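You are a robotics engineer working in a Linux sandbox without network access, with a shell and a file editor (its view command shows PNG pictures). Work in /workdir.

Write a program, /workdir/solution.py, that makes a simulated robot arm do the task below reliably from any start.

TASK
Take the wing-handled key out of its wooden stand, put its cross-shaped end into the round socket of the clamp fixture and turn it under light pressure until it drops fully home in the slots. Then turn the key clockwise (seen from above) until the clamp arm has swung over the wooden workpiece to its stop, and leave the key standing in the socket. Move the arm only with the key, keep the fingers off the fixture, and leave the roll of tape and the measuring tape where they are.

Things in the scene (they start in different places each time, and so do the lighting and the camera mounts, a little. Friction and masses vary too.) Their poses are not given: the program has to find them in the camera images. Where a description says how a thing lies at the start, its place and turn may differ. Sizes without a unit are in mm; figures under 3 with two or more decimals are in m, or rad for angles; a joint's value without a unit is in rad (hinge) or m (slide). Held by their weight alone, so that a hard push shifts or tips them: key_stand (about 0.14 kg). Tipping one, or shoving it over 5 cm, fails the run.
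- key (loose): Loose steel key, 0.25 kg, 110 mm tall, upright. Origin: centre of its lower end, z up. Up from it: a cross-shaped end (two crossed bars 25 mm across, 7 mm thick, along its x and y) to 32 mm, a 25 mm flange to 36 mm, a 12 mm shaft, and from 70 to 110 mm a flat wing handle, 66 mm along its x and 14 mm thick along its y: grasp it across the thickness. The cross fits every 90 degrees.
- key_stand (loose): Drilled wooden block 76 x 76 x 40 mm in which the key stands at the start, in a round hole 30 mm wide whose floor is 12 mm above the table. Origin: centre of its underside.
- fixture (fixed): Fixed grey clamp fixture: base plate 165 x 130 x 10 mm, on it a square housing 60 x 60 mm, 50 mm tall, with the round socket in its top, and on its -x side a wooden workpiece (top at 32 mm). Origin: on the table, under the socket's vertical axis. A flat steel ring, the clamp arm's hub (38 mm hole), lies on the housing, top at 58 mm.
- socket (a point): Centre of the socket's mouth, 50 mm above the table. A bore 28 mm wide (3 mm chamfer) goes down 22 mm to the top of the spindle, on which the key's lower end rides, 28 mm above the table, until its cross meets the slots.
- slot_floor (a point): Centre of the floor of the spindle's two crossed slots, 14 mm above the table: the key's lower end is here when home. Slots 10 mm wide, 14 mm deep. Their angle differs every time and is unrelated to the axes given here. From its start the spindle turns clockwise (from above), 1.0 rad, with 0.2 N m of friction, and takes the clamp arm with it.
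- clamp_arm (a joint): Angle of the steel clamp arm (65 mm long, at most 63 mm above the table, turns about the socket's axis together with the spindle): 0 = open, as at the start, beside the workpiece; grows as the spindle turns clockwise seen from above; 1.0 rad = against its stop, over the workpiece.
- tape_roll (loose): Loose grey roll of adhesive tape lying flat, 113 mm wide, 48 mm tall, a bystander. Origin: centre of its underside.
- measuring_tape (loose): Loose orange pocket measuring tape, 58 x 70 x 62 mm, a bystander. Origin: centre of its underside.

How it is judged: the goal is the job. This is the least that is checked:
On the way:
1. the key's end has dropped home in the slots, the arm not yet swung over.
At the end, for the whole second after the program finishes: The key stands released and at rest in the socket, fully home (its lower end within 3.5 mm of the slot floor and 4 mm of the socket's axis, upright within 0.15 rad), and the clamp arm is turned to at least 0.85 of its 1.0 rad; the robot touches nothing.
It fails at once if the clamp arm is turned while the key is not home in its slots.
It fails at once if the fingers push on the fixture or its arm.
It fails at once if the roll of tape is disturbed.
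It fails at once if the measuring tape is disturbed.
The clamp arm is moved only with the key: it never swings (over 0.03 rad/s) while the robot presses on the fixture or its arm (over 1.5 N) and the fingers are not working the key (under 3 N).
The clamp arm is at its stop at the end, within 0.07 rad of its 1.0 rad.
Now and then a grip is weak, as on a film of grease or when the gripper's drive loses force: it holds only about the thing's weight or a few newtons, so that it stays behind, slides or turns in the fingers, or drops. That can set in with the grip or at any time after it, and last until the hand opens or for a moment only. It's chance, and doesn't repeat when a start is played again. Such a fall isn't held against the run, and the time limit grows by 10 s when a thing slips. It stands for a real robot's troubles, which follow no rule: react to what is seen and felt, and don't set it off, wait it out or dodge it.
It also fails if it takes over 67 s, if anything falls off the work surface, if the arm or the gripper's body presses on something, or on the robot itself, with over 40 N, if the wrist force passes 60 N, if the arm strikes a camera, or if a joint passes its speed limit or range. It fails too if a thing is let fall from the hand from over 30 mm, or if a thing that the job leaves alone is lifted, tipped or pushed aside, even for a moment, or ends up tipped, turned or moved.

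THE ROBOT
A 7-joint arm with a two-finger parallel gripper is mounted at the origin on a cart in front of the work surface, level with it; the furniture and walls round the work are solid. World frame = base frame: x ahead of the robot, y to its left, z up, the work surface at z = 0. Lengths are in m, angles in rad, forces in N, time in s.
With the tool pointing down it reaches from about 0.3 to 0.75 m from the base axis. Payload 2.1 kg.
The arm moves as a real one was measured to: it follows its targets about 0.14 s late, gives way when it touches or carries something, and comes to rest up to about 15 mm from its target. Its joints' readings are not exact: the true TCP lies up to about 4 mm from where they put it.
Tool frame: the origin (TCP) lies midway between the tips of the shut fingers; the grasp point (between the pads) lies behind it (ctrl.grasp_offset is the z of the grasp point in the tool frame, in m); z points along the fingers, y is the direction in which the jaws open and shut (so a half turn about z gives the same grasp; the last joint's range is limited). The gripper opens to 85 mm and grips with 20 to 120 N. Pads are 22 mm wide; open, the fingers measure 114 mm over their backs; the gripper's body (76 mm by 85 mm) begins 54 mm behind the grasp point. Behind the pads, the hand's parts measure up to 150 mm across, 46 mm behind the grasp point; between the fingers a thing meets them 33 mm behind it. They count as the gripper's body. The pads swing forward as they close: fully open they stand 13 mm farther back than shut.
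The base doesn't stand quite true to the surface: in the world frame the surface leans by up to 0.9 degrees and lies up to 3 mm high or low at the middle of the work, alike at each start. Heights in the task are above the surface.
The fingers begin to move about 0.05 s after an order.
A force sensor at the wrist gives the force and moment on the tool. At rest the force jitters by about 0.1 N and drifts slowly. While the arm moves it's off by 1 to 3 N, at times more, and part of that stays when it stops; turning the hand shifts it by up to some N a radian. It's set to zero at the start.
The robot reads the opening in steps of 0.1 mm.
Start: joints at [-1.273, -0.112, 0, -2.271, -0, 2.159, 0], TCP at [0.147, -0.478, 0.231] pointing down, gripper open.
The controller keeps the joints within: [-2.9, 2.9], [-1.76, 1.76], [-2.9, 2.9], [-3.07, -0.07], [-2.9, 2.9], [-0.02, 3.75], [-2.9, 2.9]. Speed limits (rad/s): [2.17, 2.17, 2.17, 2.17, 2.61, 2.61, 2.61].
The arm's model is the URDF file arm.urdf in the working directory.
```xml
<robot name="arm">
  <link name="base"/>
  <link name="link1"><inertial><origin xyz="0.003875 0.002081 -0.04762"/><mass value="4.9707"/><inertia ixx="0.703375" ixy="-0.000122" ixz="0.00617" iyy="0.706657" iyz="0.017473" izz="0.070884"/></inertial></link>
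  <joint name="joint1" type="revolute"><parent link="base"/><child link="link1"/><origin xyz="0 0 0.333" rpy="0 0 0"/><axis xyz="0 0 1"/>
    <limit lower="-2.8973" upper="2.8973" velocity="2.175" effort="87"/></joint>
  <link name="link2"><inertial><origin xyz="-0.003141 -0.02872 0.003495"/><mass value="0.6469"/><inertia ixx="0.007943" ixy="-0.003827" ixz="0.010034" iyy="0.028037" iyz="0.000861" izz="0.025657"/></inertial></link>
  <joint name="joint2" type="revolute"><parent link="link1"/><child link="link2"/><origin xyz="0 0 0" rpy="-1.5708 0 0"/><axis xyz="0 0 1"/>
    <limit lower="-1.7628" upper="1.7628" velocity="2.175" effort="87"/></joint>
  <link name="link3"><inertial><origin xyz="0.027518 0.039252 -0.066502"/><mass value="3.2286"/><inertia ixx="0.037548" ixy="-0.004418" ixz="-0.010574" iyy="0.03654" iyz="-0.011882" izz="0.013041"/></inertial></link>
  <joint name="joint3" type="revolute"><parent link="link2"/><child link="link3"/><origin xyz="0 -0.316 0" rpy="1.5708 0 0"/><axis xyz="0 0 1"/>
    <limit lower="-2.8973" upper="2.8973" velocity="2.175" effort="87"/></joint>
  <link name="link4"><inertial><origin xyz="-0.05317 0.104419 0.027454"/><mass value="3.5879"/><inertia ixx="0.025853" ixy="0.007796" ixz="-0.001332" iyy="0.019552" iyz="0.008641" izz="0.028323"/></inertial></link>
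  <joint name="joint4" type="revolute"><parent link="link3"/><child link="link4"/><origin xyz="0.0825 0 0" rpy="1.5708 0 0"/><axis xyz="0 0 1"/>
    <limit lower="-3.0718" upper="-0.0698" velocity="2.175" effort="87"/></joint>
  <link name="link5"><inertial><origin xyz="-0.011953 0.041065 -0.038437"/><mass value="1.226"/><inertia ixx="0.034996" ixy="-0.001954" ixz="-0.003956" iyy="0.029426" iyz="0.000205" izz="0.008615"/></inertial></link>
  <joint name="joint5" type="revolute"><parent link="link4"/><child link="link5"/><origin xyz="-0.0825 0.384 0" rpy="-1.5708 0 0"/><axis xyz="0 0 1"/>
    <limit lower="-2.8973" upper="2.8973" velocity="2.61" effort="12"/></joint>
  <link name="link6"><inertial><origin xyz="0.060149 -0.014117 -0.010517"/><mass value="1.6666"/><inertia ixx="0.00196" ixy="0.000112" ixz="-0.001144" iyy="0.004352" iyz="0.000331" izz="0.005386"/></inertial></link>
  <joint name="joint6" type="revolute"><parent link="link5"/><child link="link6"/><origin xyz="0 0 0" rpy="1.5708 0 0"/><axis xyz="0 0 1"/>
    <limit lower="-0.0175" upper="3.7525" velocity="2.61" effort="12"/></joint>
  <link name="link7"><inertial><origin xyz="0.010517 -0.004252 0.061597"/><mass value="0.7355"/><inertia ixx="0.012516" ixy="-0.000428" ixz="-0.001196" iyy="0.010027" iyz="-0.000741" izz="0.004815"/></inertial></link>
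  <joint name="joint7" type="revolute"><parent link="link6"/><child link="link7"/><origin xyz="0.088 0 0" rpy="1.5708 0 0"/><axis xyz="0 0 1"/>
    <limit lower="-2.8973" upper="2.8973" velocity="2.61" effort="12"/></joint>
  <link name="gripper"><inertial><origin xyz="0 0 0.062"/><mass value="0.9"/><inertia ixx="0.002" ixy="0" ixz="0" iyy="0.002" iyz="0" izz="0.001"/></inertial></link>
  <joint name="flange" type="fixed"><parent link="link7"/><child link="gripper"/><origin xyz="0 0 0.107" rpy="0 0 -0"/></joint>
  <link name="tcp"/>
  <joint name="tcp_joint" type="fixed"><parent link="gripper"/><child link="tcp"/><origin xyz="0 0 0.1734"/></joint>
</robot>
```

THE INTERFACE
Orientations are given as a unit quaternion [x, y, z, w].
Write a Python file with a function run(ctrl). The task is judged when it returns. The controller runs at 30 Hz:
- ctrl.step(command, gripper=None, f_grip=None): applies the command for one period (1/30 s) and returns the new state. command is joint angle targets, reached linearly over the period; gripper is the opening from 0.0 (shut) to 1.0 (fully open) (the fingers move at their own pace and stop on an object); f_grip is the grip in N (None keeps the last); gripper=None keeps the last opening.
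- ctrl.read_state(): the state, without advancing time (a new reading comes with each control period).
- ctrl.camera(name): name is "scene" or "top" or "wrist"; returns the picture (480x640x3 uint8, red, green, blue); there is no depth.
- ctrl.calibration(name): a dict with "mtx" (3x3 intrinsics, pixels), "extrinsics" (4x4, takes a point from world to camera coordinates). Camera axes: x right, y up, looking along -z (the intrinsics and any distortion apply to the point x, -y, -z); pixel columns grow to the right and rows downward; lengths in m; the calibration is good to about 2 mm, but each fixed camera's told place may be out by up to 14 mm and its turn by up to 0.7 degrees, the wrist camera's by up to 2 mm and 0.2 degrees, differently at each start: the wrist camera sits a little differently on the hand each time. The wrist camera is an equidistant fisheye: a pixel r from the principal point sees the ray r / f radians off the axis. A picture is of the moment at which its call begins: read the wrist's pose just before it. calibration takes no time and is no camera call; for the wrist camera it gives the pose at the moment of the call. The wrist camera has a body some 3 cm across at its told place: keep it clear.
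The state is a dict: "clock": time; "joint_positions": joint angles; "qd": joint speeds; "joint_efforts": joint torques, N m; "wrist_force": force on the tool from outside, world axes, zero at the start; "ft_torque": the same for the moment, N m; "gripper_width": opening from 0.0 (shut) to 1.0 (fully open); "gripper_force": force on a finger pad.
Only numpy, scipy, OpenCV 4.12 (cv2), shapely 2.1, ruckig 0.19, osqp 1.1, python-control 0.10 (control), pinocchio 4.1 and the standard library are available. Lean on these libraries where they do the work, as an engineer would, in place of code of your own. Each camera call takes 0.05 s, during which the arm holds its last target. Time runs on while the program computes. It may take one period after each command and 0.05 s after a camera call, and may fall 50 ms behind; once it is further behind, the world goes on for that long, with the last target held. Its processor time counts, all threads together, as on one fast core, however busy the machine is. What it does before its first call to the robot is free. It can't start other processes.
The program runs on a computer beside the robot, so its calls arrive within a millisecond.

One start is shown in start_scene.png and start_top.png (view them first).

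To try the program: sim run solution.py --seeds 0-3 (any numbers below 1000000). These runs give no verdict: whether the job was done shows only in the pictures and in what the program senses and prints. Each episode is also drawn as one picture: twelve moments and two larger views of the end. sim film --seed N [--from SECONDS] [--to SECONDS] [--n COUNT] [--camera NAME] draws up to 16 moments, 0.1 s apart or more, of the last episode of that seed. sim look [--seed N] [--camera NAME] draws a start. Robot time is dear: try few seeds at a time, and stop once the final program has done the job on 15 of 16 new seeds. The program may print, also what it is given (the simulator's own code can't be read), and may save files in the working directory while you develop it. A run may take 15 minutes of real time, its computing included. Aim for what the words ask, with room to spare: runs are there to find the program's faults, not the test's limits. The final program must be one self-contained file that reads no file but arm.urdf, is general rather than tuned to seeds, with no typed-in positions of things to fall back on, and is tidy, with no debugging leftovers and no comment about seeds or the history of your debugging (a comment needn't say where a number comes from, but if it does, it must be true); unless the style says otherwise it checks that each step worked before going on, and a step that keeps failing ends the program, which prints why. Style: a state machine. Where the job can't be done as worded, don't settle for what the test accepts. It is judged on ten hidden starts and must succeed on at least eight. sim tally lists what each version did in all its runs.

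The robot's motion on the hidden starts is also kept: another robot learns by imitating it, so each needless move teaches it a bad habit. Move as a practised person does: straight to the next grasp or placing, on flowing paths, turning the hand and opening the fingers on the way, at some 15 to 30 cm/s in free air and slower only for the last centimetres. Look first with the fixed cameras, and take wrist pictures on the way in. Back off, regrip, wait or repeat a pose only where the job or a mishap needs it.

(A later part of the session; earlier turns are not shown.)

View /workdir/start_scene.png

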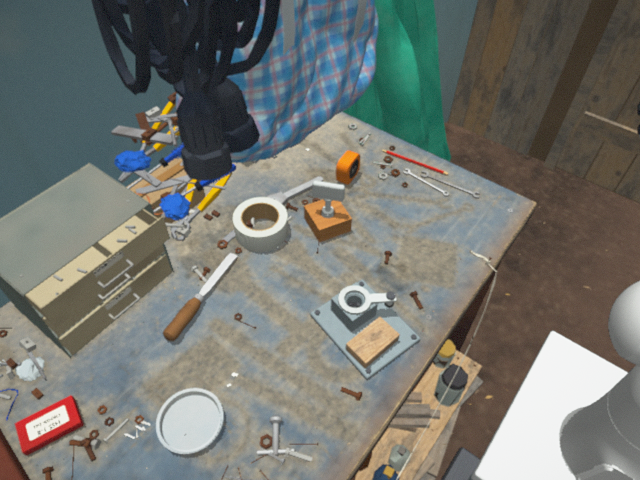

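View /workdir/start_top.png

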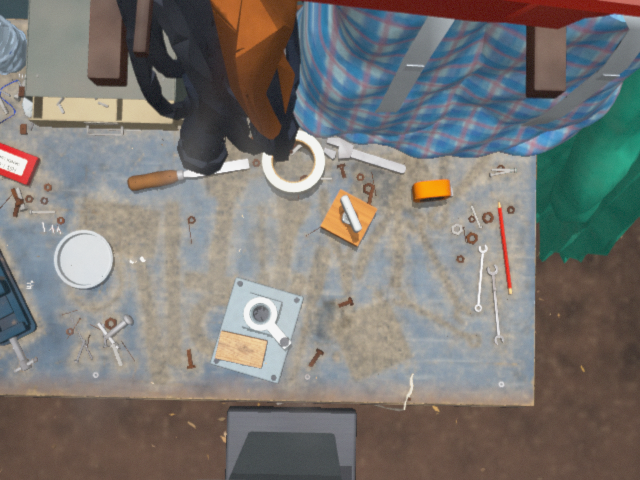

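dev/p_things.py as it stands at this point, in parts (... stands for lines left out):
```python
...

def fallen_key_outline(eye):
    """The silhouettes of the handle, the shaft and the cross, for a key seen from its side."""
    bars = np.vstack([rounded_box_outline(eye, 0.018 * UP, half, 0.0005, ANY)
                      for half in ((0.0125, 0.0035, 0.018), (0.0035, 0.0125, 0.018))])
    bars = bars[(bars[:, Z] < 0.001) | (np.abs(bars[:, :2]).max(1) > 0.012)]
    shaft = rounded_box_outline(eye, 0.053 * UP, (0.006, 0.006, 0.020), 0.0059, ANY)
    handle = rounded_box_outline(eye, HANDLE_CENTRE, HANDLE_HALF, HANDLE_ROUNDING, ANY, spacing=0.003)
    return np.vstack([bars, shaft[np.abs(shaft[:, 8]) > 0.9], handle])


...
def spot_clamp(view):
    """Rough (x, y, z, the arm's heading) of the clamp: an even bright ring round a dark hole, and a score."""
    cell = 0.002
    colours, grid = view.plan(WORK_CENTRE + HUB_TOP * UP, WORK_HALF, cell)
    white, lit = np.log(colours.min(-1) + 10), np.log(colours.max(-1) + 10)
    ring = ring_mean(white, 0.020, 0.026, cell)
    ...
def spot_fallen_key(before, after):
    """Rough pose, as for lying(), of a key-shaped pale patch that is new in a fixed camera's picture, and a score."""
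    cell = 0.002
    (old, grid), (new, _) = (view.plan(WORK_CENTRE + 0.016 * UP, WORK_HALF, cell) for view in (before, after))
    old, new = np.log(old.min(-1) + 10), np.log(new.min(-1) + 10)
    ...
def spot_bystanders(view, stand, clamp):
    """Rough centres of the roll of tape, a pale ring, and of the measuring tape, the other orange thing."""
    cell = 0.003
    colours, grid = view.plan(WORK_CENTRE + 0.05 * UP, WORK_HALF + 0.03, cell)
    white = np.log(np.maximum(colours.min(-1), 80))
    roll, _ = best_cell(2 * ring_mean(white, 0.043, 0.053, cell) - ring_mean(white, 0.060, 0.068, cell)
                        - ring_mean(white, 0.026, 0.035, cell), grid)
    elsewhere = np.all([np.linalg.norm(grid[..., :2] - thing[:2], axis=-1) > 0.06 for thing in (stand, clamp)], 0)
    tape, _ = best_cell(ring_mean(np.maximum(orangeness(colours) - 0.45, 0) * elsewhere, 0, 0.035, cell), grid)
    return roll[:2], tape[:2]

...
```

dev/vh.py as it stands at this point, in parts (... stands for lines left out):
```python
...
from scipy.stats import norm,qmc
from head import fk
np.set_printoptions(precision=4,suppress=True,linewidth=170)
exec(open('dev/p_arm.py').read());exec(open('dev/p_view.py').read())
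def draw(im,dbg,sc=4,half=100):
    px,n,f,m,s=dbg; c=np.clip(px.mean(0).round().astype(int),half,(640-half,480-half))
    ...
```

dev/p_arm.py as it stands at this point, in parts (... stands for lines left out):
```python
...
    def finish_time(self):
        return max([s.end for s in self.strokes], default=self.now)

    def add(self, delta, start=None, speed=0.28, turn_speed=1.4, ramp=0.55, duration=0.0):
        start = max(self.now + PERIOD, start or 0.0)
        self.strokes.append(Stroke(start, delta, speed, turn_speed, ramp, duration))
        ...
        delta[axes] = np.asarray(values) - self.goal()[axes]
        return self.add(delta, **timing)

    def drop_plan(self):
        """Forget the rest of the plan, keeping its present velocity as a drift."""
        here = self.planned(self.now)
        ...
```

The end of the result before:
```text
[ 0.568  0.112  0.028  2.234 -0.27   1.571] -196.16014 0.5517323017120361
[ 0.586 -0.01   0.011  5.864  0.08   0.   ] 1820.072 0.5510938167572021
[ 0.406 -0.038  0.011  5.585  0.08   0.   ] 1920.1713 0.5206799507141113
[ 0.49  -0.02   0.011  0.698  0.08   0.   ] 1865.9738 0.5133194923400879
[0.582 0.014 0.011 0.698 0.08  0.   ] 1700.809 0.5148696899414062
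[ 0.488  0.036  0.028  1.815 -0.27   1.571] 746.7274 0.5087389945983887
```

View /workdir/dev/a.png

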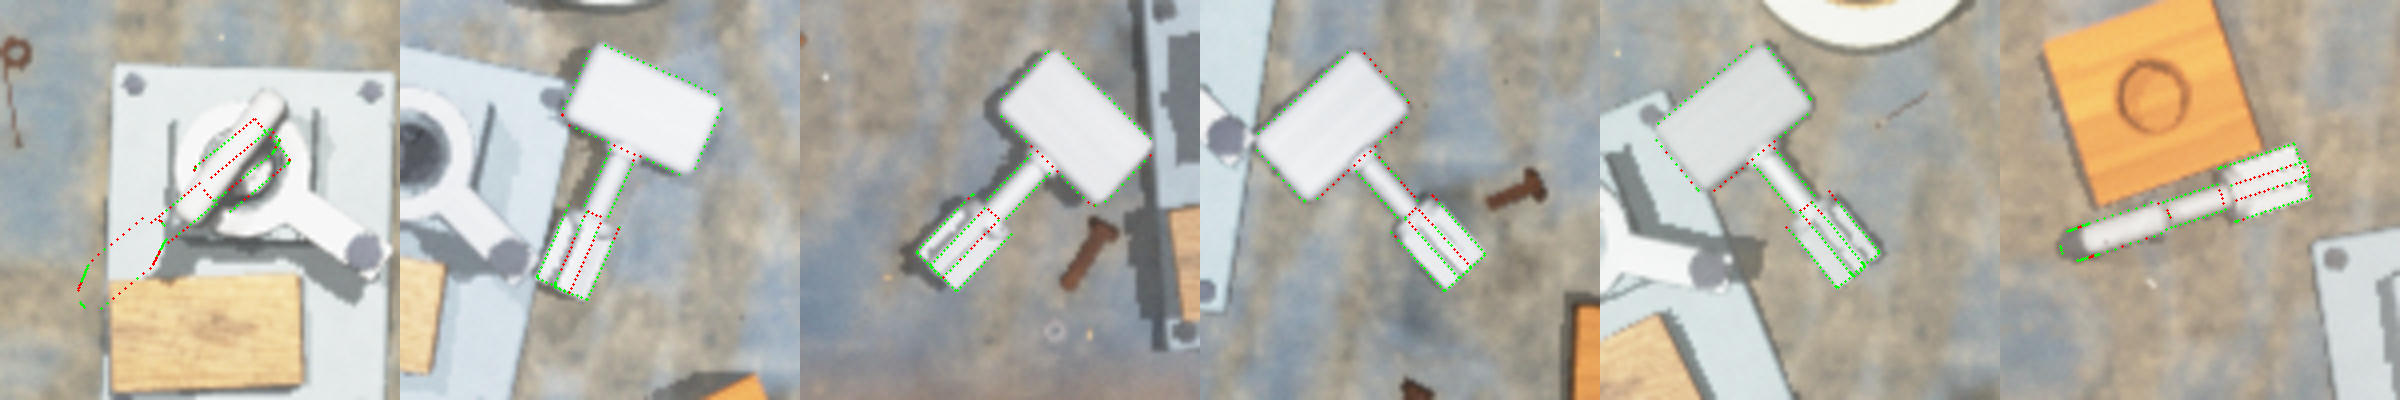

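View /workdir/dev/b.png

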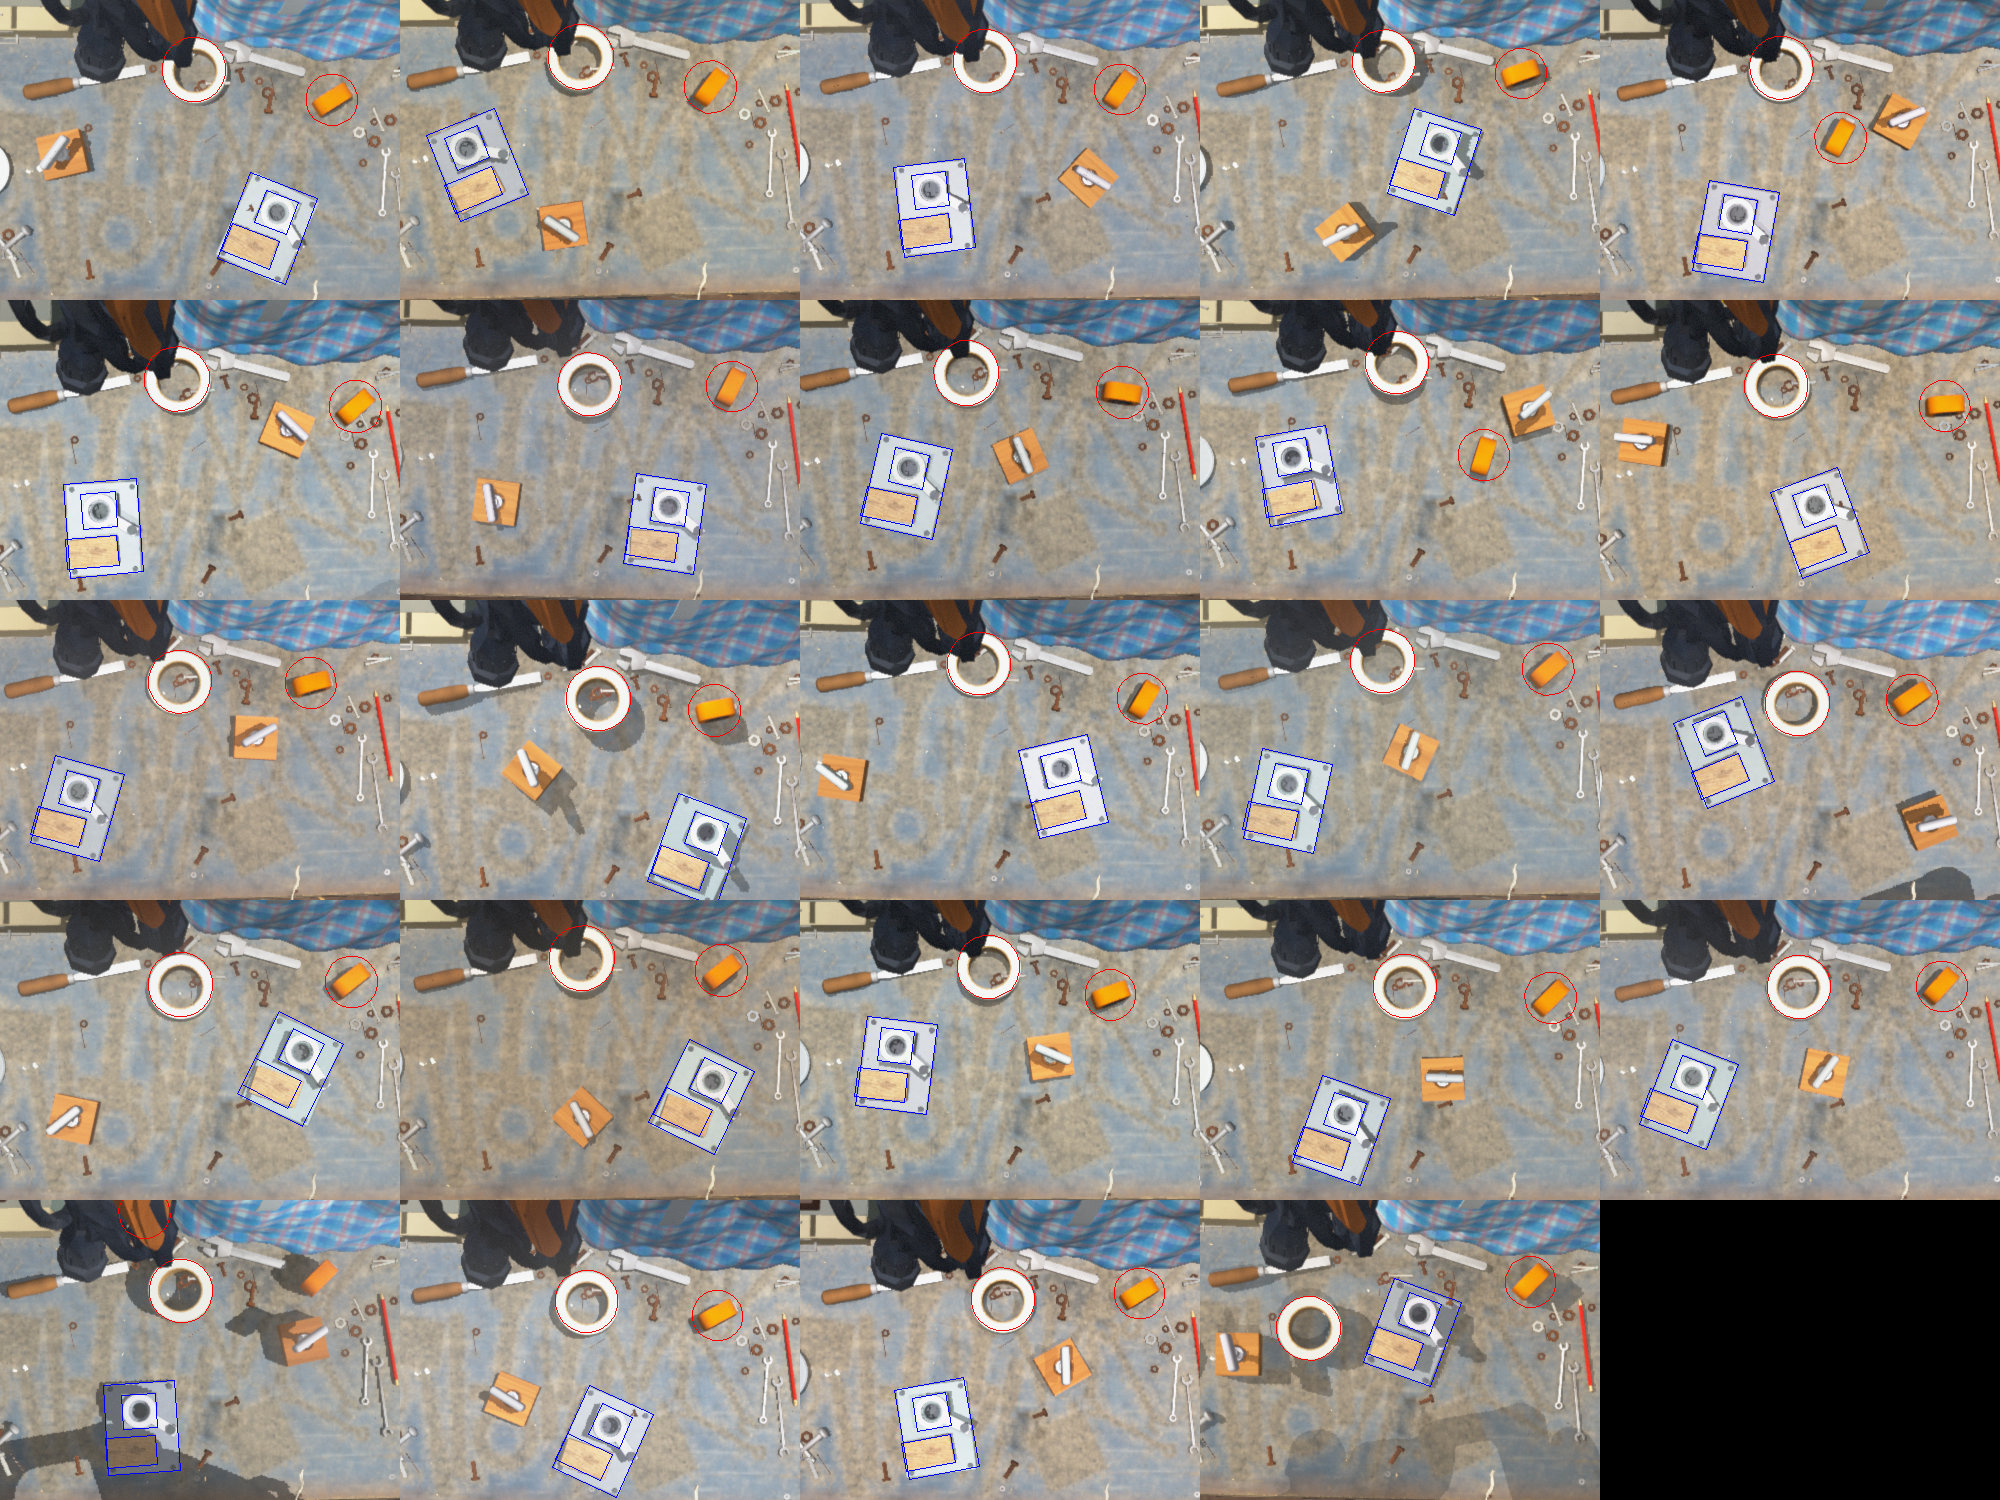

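```bash
cd /workdir; python3 - <<'E'
s=open('dev/p_things.py').read()
def rep(a,b):
    global s
    assert s.count(a)==1,(a,s.count(a))
    s=s.replace(a,b)
a=s.index('    bars = np.vstack([rounded');b=s.index('    shaft = rounded')
s=s[:a]+'''    half = (0.0125, 0.0035, 0.018) if abs(eye[Y]) > abs(eye[X]) else (0.0035, 0.0125, 0.018)
    cross = rounded_box_outline(eye, 0.018 * UP, half, 0.0005, ANY)
'''+s[b:]
rep("np.vstack([bars, shaft[np.abs(shaft[:, 8]) > 0.9], handle])","np.vstack([cross[cross[:, Z] < 0.032], shaft[np.abs(shaft[:, Z] - 0.053) < 0.016], handle])")
rep("WORK_HALF + 0.03, cell)","WORK_HALF, cell)")
rep("np.maximum(orangeness(colours) - 0.45, 0)","np.clip(orangeness(colours) - 0.45, 0, 0.2)")
open('dev/p_things.py','w').write(s)
E
cat > dev/p_job.py <<'E'
# ------------------------------------------------------------------ the job

GRIP, STRONG_GRIP = 50.0, 120.0
READY_OPENING = 0.050
CARRY_HEIGHT, ENTRY_HEIGHT = 0.095, 0.072       # of the key's end above the table
IN_BORE = SPINDLE_TOP + 0.008
SENSOR_TO_KEY_END = 0.245
SWING, STOP_TORQUE = 1.0, 0.5
MIN_SUPPORT = 0.5                               # share of an outline that must lie on edges
MAX_VISITS = 6


class Failure(Exception):
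    pass


def bearing(place):
    return np.arctan2(place[Y], place[X])


def nearest(angle, middle, period):
    return middle + wrap(angle - middle, period)


class Job:
    """A state machine: each state is a method that does its step, checks it and returns the next state.

    Usual way:    survey, reach, grasp, carry, insert, seek, turn, release.
    Weak grip:    put_back, regrip.     Missed socket:  back_out.
    Dropped key:  search, move_clear, stand_up, and on with reach.
    """

    def __init__(self, ctrl):
        self.arm = Arm(ctrl)
        self.start_pose = self.arm.goal()
        self.grasp_offset = ctrl.grasp_offset
        self.first_view = None      # the top camera's picture of the start
        self.view_error = None      # what the wrist camera adds to a place from the fixed camera
        self.stand = None           # x, y
        self.key = None             # x, y, z, heading of the key where it last stood
        self.fallen = None          # the key when it lies, see lying()
        self.held = None            # the key when it is in the hand, see in_hand()
        self.clamp = None           # x, y, z of the fixture, and the heading of its arm when open
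        self.rest_moment = None     # the wrist's moment when the key touches nothing
        self.swung = 0.0            # how far the clamp arm has been turned

    def run(self):
        state, visits = self.survey, Counter()
        try:
            while state:
                visits[state] += 1
                if visits[state] > MAX_VISITS:
                    raise Failure(f"the step '{state.__name__}' keeps failing")
                self.say(state.__name__)
                state = state()
            self.say("done: the key stands home in the socket and the clamp arm is at its stop")
        except Failure as failure:
            self.arm.brake()
            self.say(f"giving up: {failure}")

    def say(self, text):
        print(f"{self.arm.now:5.1f} s  {text}")

    # ---- seeing

    def locate_key(self, view, spread):
        """Update the place of the standing key from a wrist picture; says whether it was seen."""
        key, support, _ = fit_outline(view, key_outline, upright, self.key, spread, lambda p: behind_hand(p, view))
        print('   key',key,support,_,key-self.key)  #DEV
        if support > MIN_SUPPORT:
            self.key = key
        return support > MIN_SUPPORT

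    def fit_held(self, view, spread):
        return fit_outline(view, key_outline, lambda held: view.hand @ in_hand(held), self.held, spread,
                           lambda p: behind_hand(p, view))[:2]

    def track_held(self, view):
        """Check the key in the fingers in a wrist picture, taking its new pose if it has moved.
        Returns "same", "moved" or "unseen"."""
        _, support = self.fit_held(view, (0.0007, 0.0001, 0.001, 0.01))
        print('   held',_-self.held,support)  #DEV
        if support < 0.8:
            held, better = self.fit_held(view, (0.004, 0.0001, 0.010, 0.12))
            print('       ',held-self.held,better)  #DEV
            shift, swing = np.linalg.norm((held - self.held)[:3]), abs(held[3] - self.held[3])
            if better > max(support + 0.1, MIN_SUPPORT) and (shift > 0.0025 or swing > 0.04):
                self.say(f"the key has moved in the fingers by {1000 * shift:.0f} mm and {swing:.2f} rad")
                self.held, self.arm.grip = held, STRONG_GRIP
                self.arm.steer_point(in_hand(held)[:3, 3])
                return "moved"
        return "same" if support > 0.4 else "unseen"

    def fit_clamp(self, view, key, guess, spread):
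        return fit_outline(view, clamp_outline, upright, guess, spread,
                           lambda p: behind_hand(p, view) | behind_key(p, view.eye, key))

    def locate_clamp(self, view):
        """Update the clamp's place from a wrist picture with the key in hand; says whether it was seen well."""
        clamp, support, errors = self.fit_clamp(view, view.hand @ in_hand(self.held), self.clamp,
                                                (0.005, 0.005, 0.003, 0.06))
        print('   clamp',clamp,support,errors,clamp-self.clamp)  #DEV
        seen = support > MIN_SUPPORT and errors[:2].max() < 0.0006
        if seen:
            self.clamp = clamp
        return seen

    def hover_over_fallen(self, yaw):
        """Go over the fallen key and update its pose from a wrist picture; says whether it was seen."""
        arm = self.arm
        arm.opening = FULL_OPENING
        arm.run_until(arm.move(np.r_[self.fallen[:2], self.clamp[Z] + 0.12, yaw, 0.0, 0.0]).end - 0.15)
        view = arm.picture()
        fallen, support, _ = fit_outline(view, fallen_key_outline, lying, self.fallen,
                                         (0.004, 0.004, 0.005, 0.08, 0.1, 0.15), lambda p: behind_hand(p, view))
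        print('   fallen',fallen,support,_,fallen-self.fallen)  #DEV
        if support > MIN_SUPPORT:
            self.fallen = fallen
        return support > MIN_SUPPORT

    def obstacles(self):
        """Footprints and heights of the things that the hand has to keep off."""
        roll, tape = np.array(spot_bystanders(self.first_view, self.stand, self.clamp)) + self.view_error
        heading = self.clamp[YAW] - np.pi - SWING
        return [(footprint(self.clamp, heading, (-0.115, 0.050), (-0.065, 0.065)), 0.010),
                (footprint(self.clamp, heading, (-0.098, -0.046), (-0.025, 0.065)), 0.032),
                (footprint(self.clamp, heading, (-0.030, 0.030), (-0.030, 0.030)), HUB_TOP),
                (footprint(self.clamp, self.clamp[YAW], (0.0, 0.075), (-0.009, 0.009)), 0.063),
                (shapely.Point(self.stand).buffer(0.045), STAND_TOP),
                (shapely.Point(roll).buffer(0.062), 0.048),
                (shapely.Point(tape).buffer(0.050), 0.062)]

    # ---- feeling

    def hand_empty(self):
        return self.arm.width() < 0.009

    def grip_firm(self, width=2 * HANDLE_HALF[Y], tolerance=0.002):
        return abs(self.arm.width() - width) < tolerance and self.arm.state["gripper_force"] > 15.0

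    def grip_good(self):
        """Whether the key is held firmly and squarely enough to be turned."""
        return self.grip_firm() and np.all(np.abs(self.held - (0, 0, self.grasp_offset, 0)) < (0.006, 1, 0.008, 0.05))

    def end_height(self):
        return self.arm.position()[Z] - self.clamp[Z]

    def twist(self):
        """The key's moment on the hand about the vertical, positive when it resists a clockwise turn."""
        return self.arm.state["ft_torque"][Z] - self.rest_moment[Z]

    def in_socket(self):
        return np.linalg.norm((self.key - self.clamp)[:2]) < 0.01

    # ---- moving

    def hold(self):
        """One period with the key in hand, gripping harder if the pads' force fades."""
        self.arm.step()
        if self.arm.state["gripper_force"] < 0.7 * GRIP:
            self.arm.grip = STRONG_GRIP

    def give_way(self):
        """Drift sideways with the force on the key's end, which the moments show more cleanly than the forces."""
        moment = self.arm.state["ft_torque"] - self.rest_moment
        force = np.array([-moment[Y], moment[X]]) / SENSOR_TO_KEY_END
        size = np.linalg.norm(force) + 1e-9
        self.arm.drift[:2] += 0.5 * (force / size * np.clip(0.008 * (size - 0.3), 0, 0.008) - self.arm.drift[:2])

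    def aim_at_key(self, **timing):
        self.arm.move(np.r_[self.key + (0, 0, HANDLE_CENTRE[Z] + self.grasp_offset, 0), 0.0, 0.0], **timing)

    def aim_at_socket(self):
        """Put the key's end over the socket and the key upright, at whatever height the plan ends."""
        self.arm.move((*self.clamp[:2], -self.held[3]), (X, Y, PITCH), duration=0.25, ramp=0.25)

    def close(self, grip, *expected):
        """Shut the fingers as the hand arrives; says whether they hold something of the expected width."""
        arm = self.arm
        arm.run_until(arm.finish_time() - 0.2)
        self.rest_moment = arm.state["ft_torque"].copy()
        arm.opening, arm.grip = 0.0, grip
        deadline = arm.now + 0.9
        while arm.now < deadline and not self.grip_firm(*expected):
            arm.step()
        return self.grip_firm(*expected)

    def let_go(self, opening=READY_OPENING):
        arm = self.arm
        arm.relax()
        arm.lift, arm.opening, arm.grip = 0.0, opening, GRIP
        wanted, deadline = min(arm.width() + 0.014, opening - 0.003), arm.now + 1.0
        while arm.width() < max(wanted, 0.028):
            if arm.now > deadline:
                raise Failure("the fingers do not open")
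            arm.step()
        arm.yielding = False
        arm.steer_point(np.zeros(3))

    def set_down(self, height):
        """Lower the steered point towards a height until the key is felt to land."""
        arm = self.arm
        arm.move(min(height + 0.008, arm.goal()[Z]), Z, start=arm.finish_time() - 0.4, speed=0.15, ramp=0.4)
        weight = arm.state["wrist_force"][Z]
        while arm.position()[Z] > height - 0.008 and not self.hand_empty():
            force = arm.state["wrist_force"][Z] - weight
            if arm.now < arm.finish_time() - 0.15:
                weight += 0.1 * force
                force -= 4.0
            else:
                arm.ease(Z, -0.03, 0.008)
            if force > 3.0:
                break
            self.hold()

    # ---- the states

    def survey(self):
        """Find the clamp and the key roughly with a fixed camera."""
        for camera in ("top", "scene"):
            view = self.arm.fixed_picture(camera)
            self.first_view = self.first_view or view
            if self.clamp is None:
                clamp, score = spot_clamp(view)
                self.clamp = clamp if score > 0.25 else None
            if self.key is None:
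                stand, score = spot_stand(view, WORK_CENTRE, WORK_HALF)
                foot = np.r_[stand[:2], STAND_FLOOR]
                self.key = np.r_[foot, spot_heading(view, foot)] if score > 0.5 else None
            if self.clamp is not None and self.key is not None:
                return self.reach
        raise Failure(f"the fixed cameras do not show the {'clamp' if self.clamp is None else 'key in its stand'}")

    def reach(self):
        """Go to the standing key's handle, correcting the path from wrist pictures on the way."""
        arm, expected, first_time = self.arm, self.key[:3].copy(), self.view_error is None
        self.key[YAW] = nearest(self.key[YAW], bearing(self.key) + (0.4 if self.in_socket() else 0.0), np.pi)
        travel = arm.move(np.r_[self.key + (0, 0, 0.175, 0), 0.0, 0.0])
        arm.move(self.key[Z] + 0.135, Z, start=travel.end - 0.65, speed=0.15)
        arm.opening = READY_OPENING
        for moment in (travel.end - 0.5, travel.end - 0.2, travel.end + 0.2):
            arm.run_until(moment)
            view = arm.picture()
            if first_time:
                stand, score = spot_stand(view, expected * (1, 1, 0), 0.095)
                self.key[:2] = stand[:2] if score > 0.5 else expected[:2]
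            if self.locate_key(view, (0.004, 0.004, 0.003 if first_time else 0.006, 0.06)):
                break
        else:
            self.say("the key is not where it was expected")
            return self.search
        arm.move(self.key[[X, Y, YAW]], (X, Y, YAW), duration=0.5, ramp=0.4)
        self.aim_at_key(speed=0.12)
        arm.run_until(arm.now + 0.3)
        if self.locate_key(arm.picture(), (0.003, 0.003, 0.003, 0.06)):
            self.aim_at_key(duration=0.35, ramp=0.3)
        if first_time:
            self.stand, self.view_error = self.key[:2].copy(), (self.key[:3] - expected)[:2]
            self.clamp[:3] += self.key[:3] - expected
        return self.grasp

    def grasp(self):
        """Close on the handle and note how the key sits in the hand."""
        arm = self.arm
        if not self.close(GRIP):
            self.say("no firm grip on the handle")
            return self.regrip
        view = arm.picture()
        self.held = np.r_[transform(np.linalg.inv(view.hand) @ upright(self.key), HANDLE_CENTRE), 0.0]
        held, support = self.fit_held(view, (0.001, 0.0012, 0.001, 0.006))
        print('   grasp',self.held,held,support)  #DEV
        if support < 0.4:
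            self.say("the key is not seen between the fingers")
            return self.regrip
        self.held, arm.lift = held, KEY_WEIGHT
        arm.steer_point(in_hand(held)[:3, 3])
        return self.seek if self.in_socket() else self.carry

    def carry(self):
        """Lift the key and take it over the socket, watching it in the hand and finding the socket on the way."""
        arm = self.arm
        rise = arm.move(self.clamp[Z] + CARRY_HEIGHT, Z, speed=0.2)
        travel = arm.move(self.clamp[:2], (X, Y), start=rise.time_of(0.5))
        yaw = np.clip(arm.yaw(), bearing(self.clamp) - 0.8, bearing(self.clamp) + 0.3)
        arm.move(yaw, YAW, start=travel.start, duration=travel.duration - 0.2)
        arm.move(self.clamp[Z] + ENTRY_HEIGHT, Z, start=travel.end - 0.5, duration=0.7)

        def near_start():
            return np.linalg.norm(arm.hand()[:2, 3] - self.key[:2]) < 0.008

        count = int((travel.end - 0.2 - rise.start) / 0.33)
        for moment in (*np.linspace(rise.start + 0.3, travel.end - 0.3, count), travel.end, travel.end + 0.3):
            while arm.now < moment:
                self.hold()
                if near_start() and not self.grip_firm():
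                    self.say("the grip is weak")
                    return self.put_back
                if self.hand_empty():
                    self.say("the key has left the fingers")
                    return self.search
            view = arm.picture()
            if self.track_held(view) == "moved":
                if near_start():
                    return self.put_back
                arm.move((*self.clamp[:2], self.clamp[Z] + ENTRY_HEIGHT, -self.held[3]), (X, Y, Z, PITCH), ramp=0.35)
            if moment > travel.end - 0.35 and self.locate_clamp(view):
                return self.insert
        self.say("the socket is not seen well")
        return self.back_out

    def insert(self):
        """Lower the key's end into the bore until it rests on the spindle or in the slots."""
        arm = self.arm
        self.aim_at_socket()
        arm.run_until(arm.finish_time() - 0.55)
        second_look, weight, blocked = arm.now + 0.2, arm.state["wrist_force"][Z], 0
        while blocked < 20 and self.end_height() > SLOT_FLOOR - 0.003:
            if self.hand_empty():
                self.say("the key has left the fingers")
                arm.brake()
                return self.regrip_in_socket
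            if arm.now > second_look:
                second_look, view = np.inf, arm.picture()
                self.track_held(view)
                self.locate_clamp(view)
                self.aim_at_socket()
            force = arm.state["wrist_force"][Z] - weight
            if self.end_height() > HUB_TOP + 0.003 and force < 3.0:
                weight += 0.3 * force
                self.rest_moment += 0.3 * (arm.state["ft_torque"] - self.rest_moment)
            elif force > 3.0 and self.end_height() < IN_BORE:
                return self.seek
            elif force > 3.0 and arm.now > arm.finish_time() - 0.1:
                blocked += 1
            arm.yielding = blocked > 0 or self.end_height() < IN_BORE + 0.002
            if self.end_height() < HUB_TOP:
                self.give_way()
            arm.ease(Z, -0.035 if arm.yielding else -0.05, 0.008)
            self.hold()
        self.track_held(arm.picture())
        if self.end_height() < IN_BORE:
            return self.seek
        self.say("the key's end is caught at the socket's mouth")
        return self.back_out

    def seek(self):
        """Turn the key under light pressure until it drops home. It turns anticlockwise, against the
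        spindle's open stop, so that a key that has only just caught cannot take the clamp arm along."""
        arm = self.arm
        arm.drop_plan()
        arm.yielding = True
        start_yaw, level, deadline = arm.yaw(), self.end_height(), arm.now + 6.0
        if level > (SPINDLE_TOP + SLOT_FLOOR) / 2:
            floor = level - (SPINDLE_TOP - SLOT_FLOOR)
            lowest, highest = floor + 0.0008, floor + 0.003
        else:
            lowest, highest = SLOT_FLOOR - 0.004, SLOT_FLOOR + 0.007
        heights = deque([level], maxlen=4)
        while heights[-1] > lowest:
            sinking, deep = heights[0] - heights[-1] > 0.0004, heights[-1] < highest
            if deep and not sinking and len(heights) == heights.maxlen:
                break
            if not self.grip_good():
                return self.regrip_in_socket
            if arm.yaw() - start_yaw > np.pi / 2 + 0.4 or arm.q_plan[6] < JOINT_LOW[6] + 0.1 or arm.now > deadline:
                self.say("the key has not dropped")
                return self.back_out
            if sinking or deep:
                arm.ease(YAW, 1.5 * self.twist(), 0.6)
                arm.ease(Z, -0.04, 0.01)
            else:
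                arm.ease(YAW, 0.55 + 1.5 * self.twist(), 0.15)
                arm.ease(Z, -0.03, 0.01)
            self.give_way()
            self.hold()
            heights.append(self.end_height())
        print('   seek',level,arm.yaw()-start_yaw,self.end_height())  #DEV
        arm.drift[YAW], arm.drift[Z] = 0.0, -0.015
        seen = self.track_held(arm.picture()) != "unseen"
        if seen and self.grip_good() and self.end_height() < highest + 0.001:
            return self.turn
        return self.regrip_in_socket

    def turn(self):
        """Turn the seated key clockwise until the clamp arm is felt to meet its stop."""
        arm = self.arm
        start_yaw, level, deadline = arm.yaw(), self.end_height(), arm.now + 4.0
        while self.twist() < STOP_TORQUE:
            yaw = arm.yaw()
            if not self.grip_firm() or abs(self.end_height() - level) > 0.004:
                self.say("the grip has given way")
                return self.regrip_in_socket
            if start_yaw - yaw > SWING + 0.6 or arm.now > deadline:
                self.say("the stop was not felt")
                break
            arm.ease(YAW, -0.9 if self.swung < SWING - 0.2 else -0.3, 0.12)
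            self.give_way()
            self.hold()
            if self.twist() > 0.14:
                self.swung += yaw - arm.yaw()
        print('   turn',self.swung,start_yaw-yaw)  #DEV
        return self.release

    def release(self):
        """Let go, lift the hand off the key, and check the key and the clamp arm in a last picture."""
        arm = self.arm
        self.key = np.r_[arm.position(), arm.yaw()]
        self.let_go()
        rise = arm.move(self.key[Z] + 0.145, Z, speed=0.2)
        arm.run_until(rise.end - 0.2)
        view = arm.picture()
        arm.run_until(rise.end)
        if not self.locate_key(view, (0.002, 0.002, 0.005, 0.06)) and not self.locate_key(arm.picture(), (0.002, 0.002, 0.008, 0.1)):
            raise Failure("the last pictures do not confirm that the key stands in the socket")
        clamp, support, errors = self.fit_clamp(view, upright(self.key), self.clamp - (0, 0, 0, min(self.swung, SWING)),
                                                (0.002, 0.002, 0.002, 0.12))
        print('   ',clamp,support,errors)  #DEV
        if support > MIN_SUPPORT and errors[YAW] < 0.02:
            self.swung = self.clamp[YAW] - clamp[YAW]
        height = self.key[Z] - self.clamp[Z]
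        self.say(f"clamp arm at {self.swung:.2f} rad, key's end {1000 * height:.0f} mm above the table")
        return None if self.swung > SWING - 0.05 and height < SLOT_FLOOR + 0.007 else self.regrip

    def put_back(self):
        """Set a slipping key down where it was picked up."""
        arm = self.arm
        arm.brake()
        if not self.hand_empty():
            self.track_held(arm.picture())
        if arm.position()[Z] > self.key[Z] + 0.003:
            arm.move((*self.key[:2], -self.held[3]), (X, Y, PITCH), ramp=0.3)
            self.set_down(self.key[Z])
        return self.regrip

    def regrip(self):
        """Open the fingers round the standing key and aim at it afresh."""
        self.let_go()
        self.arm.run_until(self.arm.now + 0.1)
        if not self.locate_key(self.arm.picture(), (0.002, 0.002, 0.006, 0.12)):
            self.say("the key is not where it was expected")
            return self.search
        self.aim_at_key(speed=0.12, ramp=0.4)
        return self.grasp

    def regrip_in_socket(self):
        """Leave the key standing in the socket for a new grip."""
        height = np.clip(self.end_height(), SLOT_FLOOR + 0.004, SPINDLE_TOP - 0.004)
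        self.key = np.r_[self.clamp[:3] + height * UP, self.arm.yaw()]
        return self.regrip

    def back_out(self):
        """Lift the key's end clear of the socket, turn the hand for a fresh view, and aim again."""
        arm = self.arm
        arm.relax()
        arm.yielding = False
        rise = arm.move(self.clamp[Z] + ENTRY_HEIGHT, Z, speed=0.1, ramp=0.35)
        arm.move(nearest(arm.yaw() + 0.4, bearing(self.clamp) - 0.25, 1.1), YAW, start=rise.time_of(0.6))
        while arm.now < arm.finish_time() - 0.1:
            self.hold()
            if self.hand_empty():
                arm.brake()
                return self.regrip_in_socket
        view = arm.picture()
        if self.track_held(view) == "moved" and self.end_height() < IN_BORE:
            return self.regrip_in_socket
        if not self.locate_clamp(view) or self.end_height() < ENTRY_HEIGHT - 0.005:
            return self.back_out
        self.aim_at_socket()
        arm.run_until(arm.finish_time() - 0.1)
        return self.insert

    def search(self):
        """Take the arm out of the top camera's view and look for the lost key."""
        arm = self.arm
        if self.view_error is None:
            raise Failure("the wrist camera does not show the key in its stand")
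        arm.brake()
        self.let_go(FULL_OPENING)
        rise = arm.move(self.start_pose[Z], Z)
        arm.move(self.start_pose, start=rise.time_of(0.5))
        arm.run_until(arm.finish_time())
        view = arm.fixed_picture("top")
        fallen, area = spot_fallen_key(self.first_view, view)
        print('   spot',fallen,area*1e6)  #DEV
        if area > 0.0003:
            self.fallen = fallen + np.r_[self.view_error, self.clamp[Z], 0, 0, 0]
            return self.move_clear
        error = np.r_[self.view_error, 0.0]
        before, after = (v.plan(self.clamp[:3] + HUB_TOP * UP - error, 0.010, 0.002)[0] for v in (self.first_view, view))
        foot = self.clamp[:3] + 0.021 * UP if after.mean() > 1.25 * before.mean() else self.key[:3]
        self.key = np.r_[foot, spot_heading(view, foot - error)]
        return self.reach

    def move_clear(self):
        """Pick the fallen key up by its cross or shaft, and lay it where there is room to stand it up."""
        arm = self.arm
        if not self.hover_over_fallen(nearest(self.fallen[YAW], bearing(self.fallen), np.pi)):
            return self.search
        things, key = self.obstacles(), lying(self.fallen)
        yaw = nearest(self.fallen[YAW], arm.yaw(), np.pi)
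        table = self.clamp[Z]

        def plan_grip(along, width):
            tips = transform(key, along * UP) - 0.006 * UP
            tips[Z] = max(tips[Z], table + 0.004)
            parts = [(footprint(tips, yaw, (-x, x), (-y - width / 2, y + width / 2)), tips[Z] - table + above)
                     for x, y, above in ((0.012, 0.022, -0.003), (0.020, 0.045, 0.033))]
            return min((part.distance(thing) for part, bottom in parts for thing, top in things if top > bottom),
                       default=0.1), tips, width

        room, tips, width = max((plan_grip(*grip) for grip in ((0.024, 0.025), (0.012, 0.025), (0.053, 0.012))),
                                key=lambda grip: min(grip[0], 0.015))
        spots = np.mgrid[0.42:0.59:0.02, -0.26:0.27:0.02].reshape(2, -1).T
        space = shapely.distance(shapely.points(spots), shapely.union_all([thing for thing, _ in things]))
        best = np.argmax(np.minimum(space, 0.13) - 0.05 * np.linalg.norm(spots - tips[:2], axis=1))
        print('   room',room,tips,width,spots[best],space[best])  #DEV
        if room < 0.001 or space[best] < 0.09:
            raise Failure("the fallen key cannot be stood up without touching something else")

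        arm.opening = width + 0.016
        over = arm.move((*tips[:2], yaw), (X, Y, YAW), ramp=0.4)
        arm.move(tips[Z], Z, start=over.end - 0.45, speed=0.15)
        arm.run_until(arm.finish_time() - 0.1)
        if not self.close(STRONG_GRIP, width, 0.005):
            return self.search
        arm.steer_point(transform(np.linalg.inv(arm.hand()), self.fallen[:3]))
        arm.lift = KEY_WEIGHT
        heading = self.fallen[YAW] + nearest(bearing(spots[best]) + np.pi / 2, yaw, np.pi) - yaw
        pitch = (LYING_FLAT[1] - self.fallen[PITCH]) * np.cos(yaw - self.fallen[YAW])
        middle = spots[best] - 0.03 * np.array([np.cos(heading), np.sin(heading)])
        rise = arm.move(table + 0.12, Z, speed=0.2)
        travel = arm.move((*middle, yaw + heading - self.fallen[YAW], pitch), (X, Y, YAW, PITCH), start=rise.time_of(0.6))
        arm.run_until(travel.end - 0.4)
        self.set_down(table + LYING_FLAT[0] + 0.02 * abs(np.sin(self.fallen[ROLL])))
        if self.hand_empty():
            return self.search
        self.fallen = np.r_[middle, table + LYING_FLAT[0], heading, LYING_FLAT[1:]]
        self.let_go(width + 0.03)
        arm.run_until(arm.move(table + 0.12, Z).time_of(0.4))
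        return self.stand_up

    def stand_up(self):
        """Take the lying key by the ends of its wings with the hand leaning one way, and lean it the other way."""
        arm = self.arm
        if not self.hover_over_fallen(nearest(self.fallen[YAW], bearing(self.fallen), 2 * np.pi)):
            return self.search
        if abs(self.fallen[ROLL]) > 0.3:
            return self.move_clear
        yaw, table = nearest(self.fallen[YAW], arm.yaw(), 2 * np.pi), self.fallen[Z] - LYING_FLAT[0]
        key = lying(np.r_[self.fallen[:4], LYING_FLAT[1:]])
        pose = np.r_[transform(key, 0.078 * UP)[:2], table + 0.005, yaw, np.pi / 4, 0.0]
        back = np.r_[pose_matrix(pose)[:3, Z], 0, 0, 0]
        lean = arm.move(pose + 0.05 * back, turn_speed=1.0)
        arm.move(pose, start=lean.end - 0.25, speed=0.1)
        arm.run_until(arm.finish_time() - 0.1)
        if not self.close(STRONG_GRIP, 2 * HANDLE_HALF[X], 0.004):
            return self.search
        arm.steer_point(transform(np.linalg.inv(arm.hand()), key[:3, 3]))
        arm.lift = KEY_WEIGHT
        foot = np.r_[transform(key, HANDLE_CENTRE)[:2], table]
        rise = arm.move(table + 0.03, Z, ramp=0.35)
        tilt = arm.move((*foot[:2], -np.pi / 4 - LYING_FLAT[1]), (X, Y, PITCH), start=rise.time_of(0.2), turn_speed=1.0)
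        arm.run_until(tilt.end - 0.3)
        self.set_down(table)
        if self.hand_empty():
            return self.search
        self.key = np.r_[arm.position(), yaw + np.pi / 2]
        self.let_go(FULL_OPENING)
        arm.run_until(arm.move(arm.goal()[:3] - 0.05 * arm.hand()[:3, Z] + 0.03 * UP, (X, Y, Z), speed=0.15).time_of(0.8))
        return self.reach


def run(ctrl):
    Job(ctrl).run()
E
python3 - <<'E'
s=open('dev/p_arm.py').read()
a=s.index('    def add(self');b=s.index('    def drop_plan')
s=s[:a]+'''    def move(self, values, axes=range(6), start=0.0, speed=0.28, turn_speed=1.4, ramp=0.55, duration=0.0):
        """Add the stroke after which the plan ends at the given values along the given axes."""
        axes, delta = np.atleast_1d(axes), np.zeros(6)
        delta[axes] = values - self.goal()[axes]
        self.strokes.append(Stroke(max(start, self.now + PERIOD), delta, speed, turn_speed, ramp, duration))
        return self.strokes[-1]

'''+s[b:]
open('dev/p_arm.py','w').write(s)
E
sh dev/build.sh; cat dev/lib.py dev/p_drop.py dev/p_log.py > dev/drop.py; sim run dev/drop.py --seeds 30,33 | grep -v -e '^       held' -e '^          ' -e printed
```

```text
seed 30: ran (66.64 s, 3.31 s of it while the program computed)
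  peaks (forces smoothed over 0.04 s; joint_speed as a share of its limit): {'wrist_N': 25.73, 'joint_speed': 1.02}
      0.0 s  survey
      0.1 s  reach
       key [ 0.4743  0.1312  0.0129 -0.0748] 0.47058823529411764 [0.0009 0.0004 0.0026 0.0231] [ 0.0043 -0.0028  0.0009 -0.0748]
       key [ 0.4744  0.1308  0.0118 -0.0611] 0.7631578947368421 [0.0004 0.0001 0.001  0.0047] [ 0.0044  0.0008 -0.0002 -0.0611]
       key [ 0.4756  0.1306  0.0079 -0.0675] 0.8859649122807017 [0.0004 0.0001 0.0017 0.0045] [ 0.0012 -0.0002 -0.0039 -0.0064]
      3.4 s  grasp
       grasp [-0.0007  0.0004 -0.0183  0.    ] [ 0.0002 -0.0003 -0.0181  0.0004] 0.6891891891891891
      4.3 s  carry
    FORCED DROP at 0.48665182733305734 [ 0.4677 -0.0027  0.0911]
      5.9 s  the key has moved in the fingers by 11 mm and 0.16 rad
      5.9 s  the key has left the fingers
      5.9 s  search
       spot [ 0.406  -0.03    0.0105  4.468   0.08    0.    ] 2007.1079
      9.1 s  move_clear
       fallen [ 0.4156 -0.0156  0.0091  4.4435  0.0932  0.0208] 0.8484848484848485 [0.0002 0.0002 0.0009 0.0051 0.0176 0.0652] [-0.004   0.0038  0.0026 -0.0245  0.0132  0.0208]
       room 0.0640757960575915 [0.4251 0.0189 0.0064] 0.025 [0.58 0.26] 0.1212497874030664
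     16.6 s  stand_up
       fallen [0.5696 0.2832 0.0119 5.143  0.1726 0.0062] 0.8194444444444444 [0.0001 0.0003 0.0014 0.0038 0.0189 0.0184] [ 0.0019 -0.0042  0.0054  0.0092  0.0926  0.0062]
     25.4 s  reach
       key [0.5812 0.2572 0.0112 0.5041] 0.24193548387096775 [0.001  0.0003 0.0019 0.01  ] [-0.0006  0.0009  0.0034  0.0734]
       key [0.5755 0.2557 0.0049 0.494 ] 0.3669724770642202 [0.0007 0.0002 0.0026 0.009 ] [-0.0063 -0.0007 -0.0029  0.0634]
       key [0.5808 0.2604 0.0109 0.4968] 0.3063063063063063 [0.0009 0.0004 0.002  0.0081] [-0.001   0.004   0.0031  0.0661]
     27.5 s  the key is not where it was expected
     27.5 s  search
       spot [ 0.592   0.298   0.028   0.6981 -0.27    1.5708] 217.3769
     31.8 s  reach
       key [0.5692 0.2662 0.0082 0.973 ] 0.34831460674157305 [0.001  0.0013 0.0028 0.0163] [-0.0125  0.0098  0.0004 -0.0044]
       key [0.5802 0.252  0.0068 0.9748] 0.21296296296296297 [0.0008 0.0007 0.0026 0.0109] [-0.0015 -0.0044 -0.001  -0.0026]
       key [0.5798 0.2513 0.0073 0.9435] 0.19642857142857142 [0.0007 0.0006 0.0024 0.0099] [-0.0019 -0.0051 -0.0005 -0.0339]
     35.8 s  the key is not where it was expected
     35.8 s  search
       spot [ 0.592   0.298   0.028   0.6981 -0.27    1.5708] 225.93275
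     40.1 s  reach
       key [0.569  0.2645 0.005  0.9446] 0.23809523809523808 [0.0011 0.0014 0.003  0.0128] [-0.0128  0.0081 -0.0028 -0.0327]
       key [0.5798 0.2515 0.0069 0.9587] 0.17757009345794392 [0.0006 0.0006 0.0024 0.0108] [-0.002  -0.0049 -0.0009 -0.0187]
       key [0.5796 0.2511 0.0094 0.9404] 0.23214285714285715 [0.0007 0.0006 0.0024 0.0101] [-0.0022 -0.0053  0.0016 -0.037 ]
     44.0 s  the key is not where it was expected
     44.0 s  search
       spot [ 0.592   0.298   0.028   0.6981 -0.27    1.5708] 223.94434
     48.3 s  reach
       key [0.569  0.2661 0.0064 0.9736] 0.3333333333333333 [0.001  0.0012 0.0028 0.0143] [-0.0128  0.0097 -0.0014 -0.0038]
       key [0.5794 0.2516 0.0064 0.9768] 0.12149532710280374 [0.0007 0.0006 0.0025 0.0114] [-0.0023 -0.0047 -0.0014 -0.0006]
       key [0.5798 0.2512 0.0102 0.9408] 0.19642857142857142 [0.0007 0.0006 0.0022 0.0098] [-0.002  -0.0051  0.0024 -0.0366]
     52.2 s  the key is not where it was expected
     52.2 s  search
       spot [ 0.592   0.298   0.028   0.6981 -0.27    1.5708] 226.09222
     56.6 s  reach
       key [0.5688 0.2646 0.0062 0.9477] 0.2261904761904762 [0.0012 0.0015 0.0033 0.0124] [-0.0129  0.0082 -0.0016 -0.0297]
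       key [0.5799 0.2517 0.0073 0.9808] 0.1574074074074074 [0.0007 0.0006 0.0023 0.0122] [-0.0019 -0.0047 -0.0005  0.0034]
       key [0.58   0.2517 0.0081 0.9363] 0.22321428571428573 [0.0007 0.0006 0.0023 0.0096] [-0.0017 -0.0047  0.0003 -0.0411]
     60.5 s  the key is not where it was expected
     60.5 s  search
       spot [ 0.592   0.298   0.028   0.6981 -0.27    1.5708] 222.774
     64.8 s  giving up: the step 'reach' keeps failing
    /workdir/data/run_216370957.pkl
seed 33: ran (46.38 s, 1.07 s of it while the program computed)
  peaks (forces smoothed over 0.04 s; joint_speed as a share of its limit): {'wrist_N': 28.93, 'joint_speed': 1.05}
      0.0 s  survey
      0.1 s  reach
       key [ 0.4436 -0.0501  0.0132 -0.8208] 0.5929203539823009 [0.0004 0.0002 0.0017 0.0089] [-0.0004 -0.0021  0.0012 -0.0529]
       key [ 0.4425 -0.052   0.0099 -0.7889] 0.8793103448275862 [0.0002 0.0003 0.0015 0.0046] [-0.0011 -0.0019 -0.0033  0.0319]
      2.5 s  grasp
       grasp [-0.0003  0.0009 -0.0183  0.    ] [ 0.001  -0.0004 -0.0187  0.0013] 0.6805555555555556
      3.4 s  carry
    FORCED DROP at 0.2280763892390846 [ 0.4769 -0.0217  0.0932]
      4.7 s  the key has left the fingers
      4.7 s  search
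       spot [ 0.584  -0.024   0.0105  5.4454  0.08    0.    ] 1840.0198
      8.7 s  move_clear
       fallen [ 0.584  -0.0208  0.0092  5.4835  0.0662 -0.0203] 0.6959459459459459 [0.0002 0.0003 0.0013 0.0035 0.0273 0.0259] [-0.0005  0.0012  0.0008  0.0381 -0.0138 -0.0203]
       room 0.003154377579193162 [ 0.5791 -0.0158  0.0036] 0.012 [ 0.46 -0.24] 0.14379923548357784
     14.7 s  search
       spot [ 0.48   -0.186   0.0105  4.3284  0.08    0.    ] 1808.8029
     17.7 s  move_clear
       fallen [ 0.4826 -0.1833  0.0095  4.3467  0.1121 -0.0031] 0.828125 [0.0002 0.0002 0.001  0.0052 0.0201 0.0673] [ 0.0021  0.0008  0.0011  0.0183  0.0321 -0.0031]
       room 0.03340847661521094 [ 0.4954 -0.1499  0.0075] 0.025 [ 0.46 -0.24] 0.14379923548357784
     24.3 s  stand_up
       fallen [ 0.4743 -0.2131  0.0095  4.2356  0.0313  0.0118] 0.8428571428571429 [0.0002 0.0002 0.0014 0.0043 0.0316 0.0288] [ 0.0005  0.0003  0.0011  0.0041 -0.0487  0.0118]
     32.9 s  reach
       key [ 0.4644 -0.2376 -0.0011 -0.4594] 0.8536585365853658 [0.0003 0.0005 0.0019 0.0064] [ 0.0026  0.003  -0.0125  0.0173]
       key [ 0.4653 -0.2377  0.0004 -0.4679] 0.831858407079646 [0.0004 0.0003 0.0014 0.0049] [ 0.0009 -0.0001  0.0015 -0.0085]
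     34.7 s  grasp
       grasp [-0.0007 -0.0002 -0.0181  0.    ] [-0.0001 -0.0002 -0.0184  0.0007] 0.8648648648648649
     35.8 s  carry
       clamp [ 0.5904  0.084  -0.0008  3.9244] 0.7706422018348624 [0.0002 0.0002 0.0009 0.0054] [-0.0021  0.002   0.0013  0.0149]
     37.9 s  insert
       clamp [ 0.5902  0.0832 -0.0008  3.9238] 0.7741935483870968 [0.0002 0.0002 0.0009 0.0054] [-0.0003 -0.0008 -0.     -0.0007]
     38.9 s  seek
       seek 0.026567866560887752 1.3719996669937926 0.012390507151891706
     41.9 s  turn
       turn 1.106862985408756 1.2212255127960636
     43.9 s  release
       key [ 0.5907  0.0831  0.0143 -0.2064] 0.8050847457627118 [0.0003 0.0002 0.0011 0.0052] [-0.0028  0.0011  0.0024  0.1181]
        [0.5898 0.0828 0.0009 2.9169] 0.8 [0.0002 0.0002 0.0008 0.0045]
     45.1 s  clamp arm at 1.01 rad, key's end 15 mm above the table
     45.1 s  done: the key stands home in the socket and the clamp arm is at its stop
    /workdir/data/run_216359585.pkl
seed 30 drawn, picture: /workdir/pics/film_52_30.png
seed 33 drawn, picture: /workdir/pics/film_52_33.png
2 run
```

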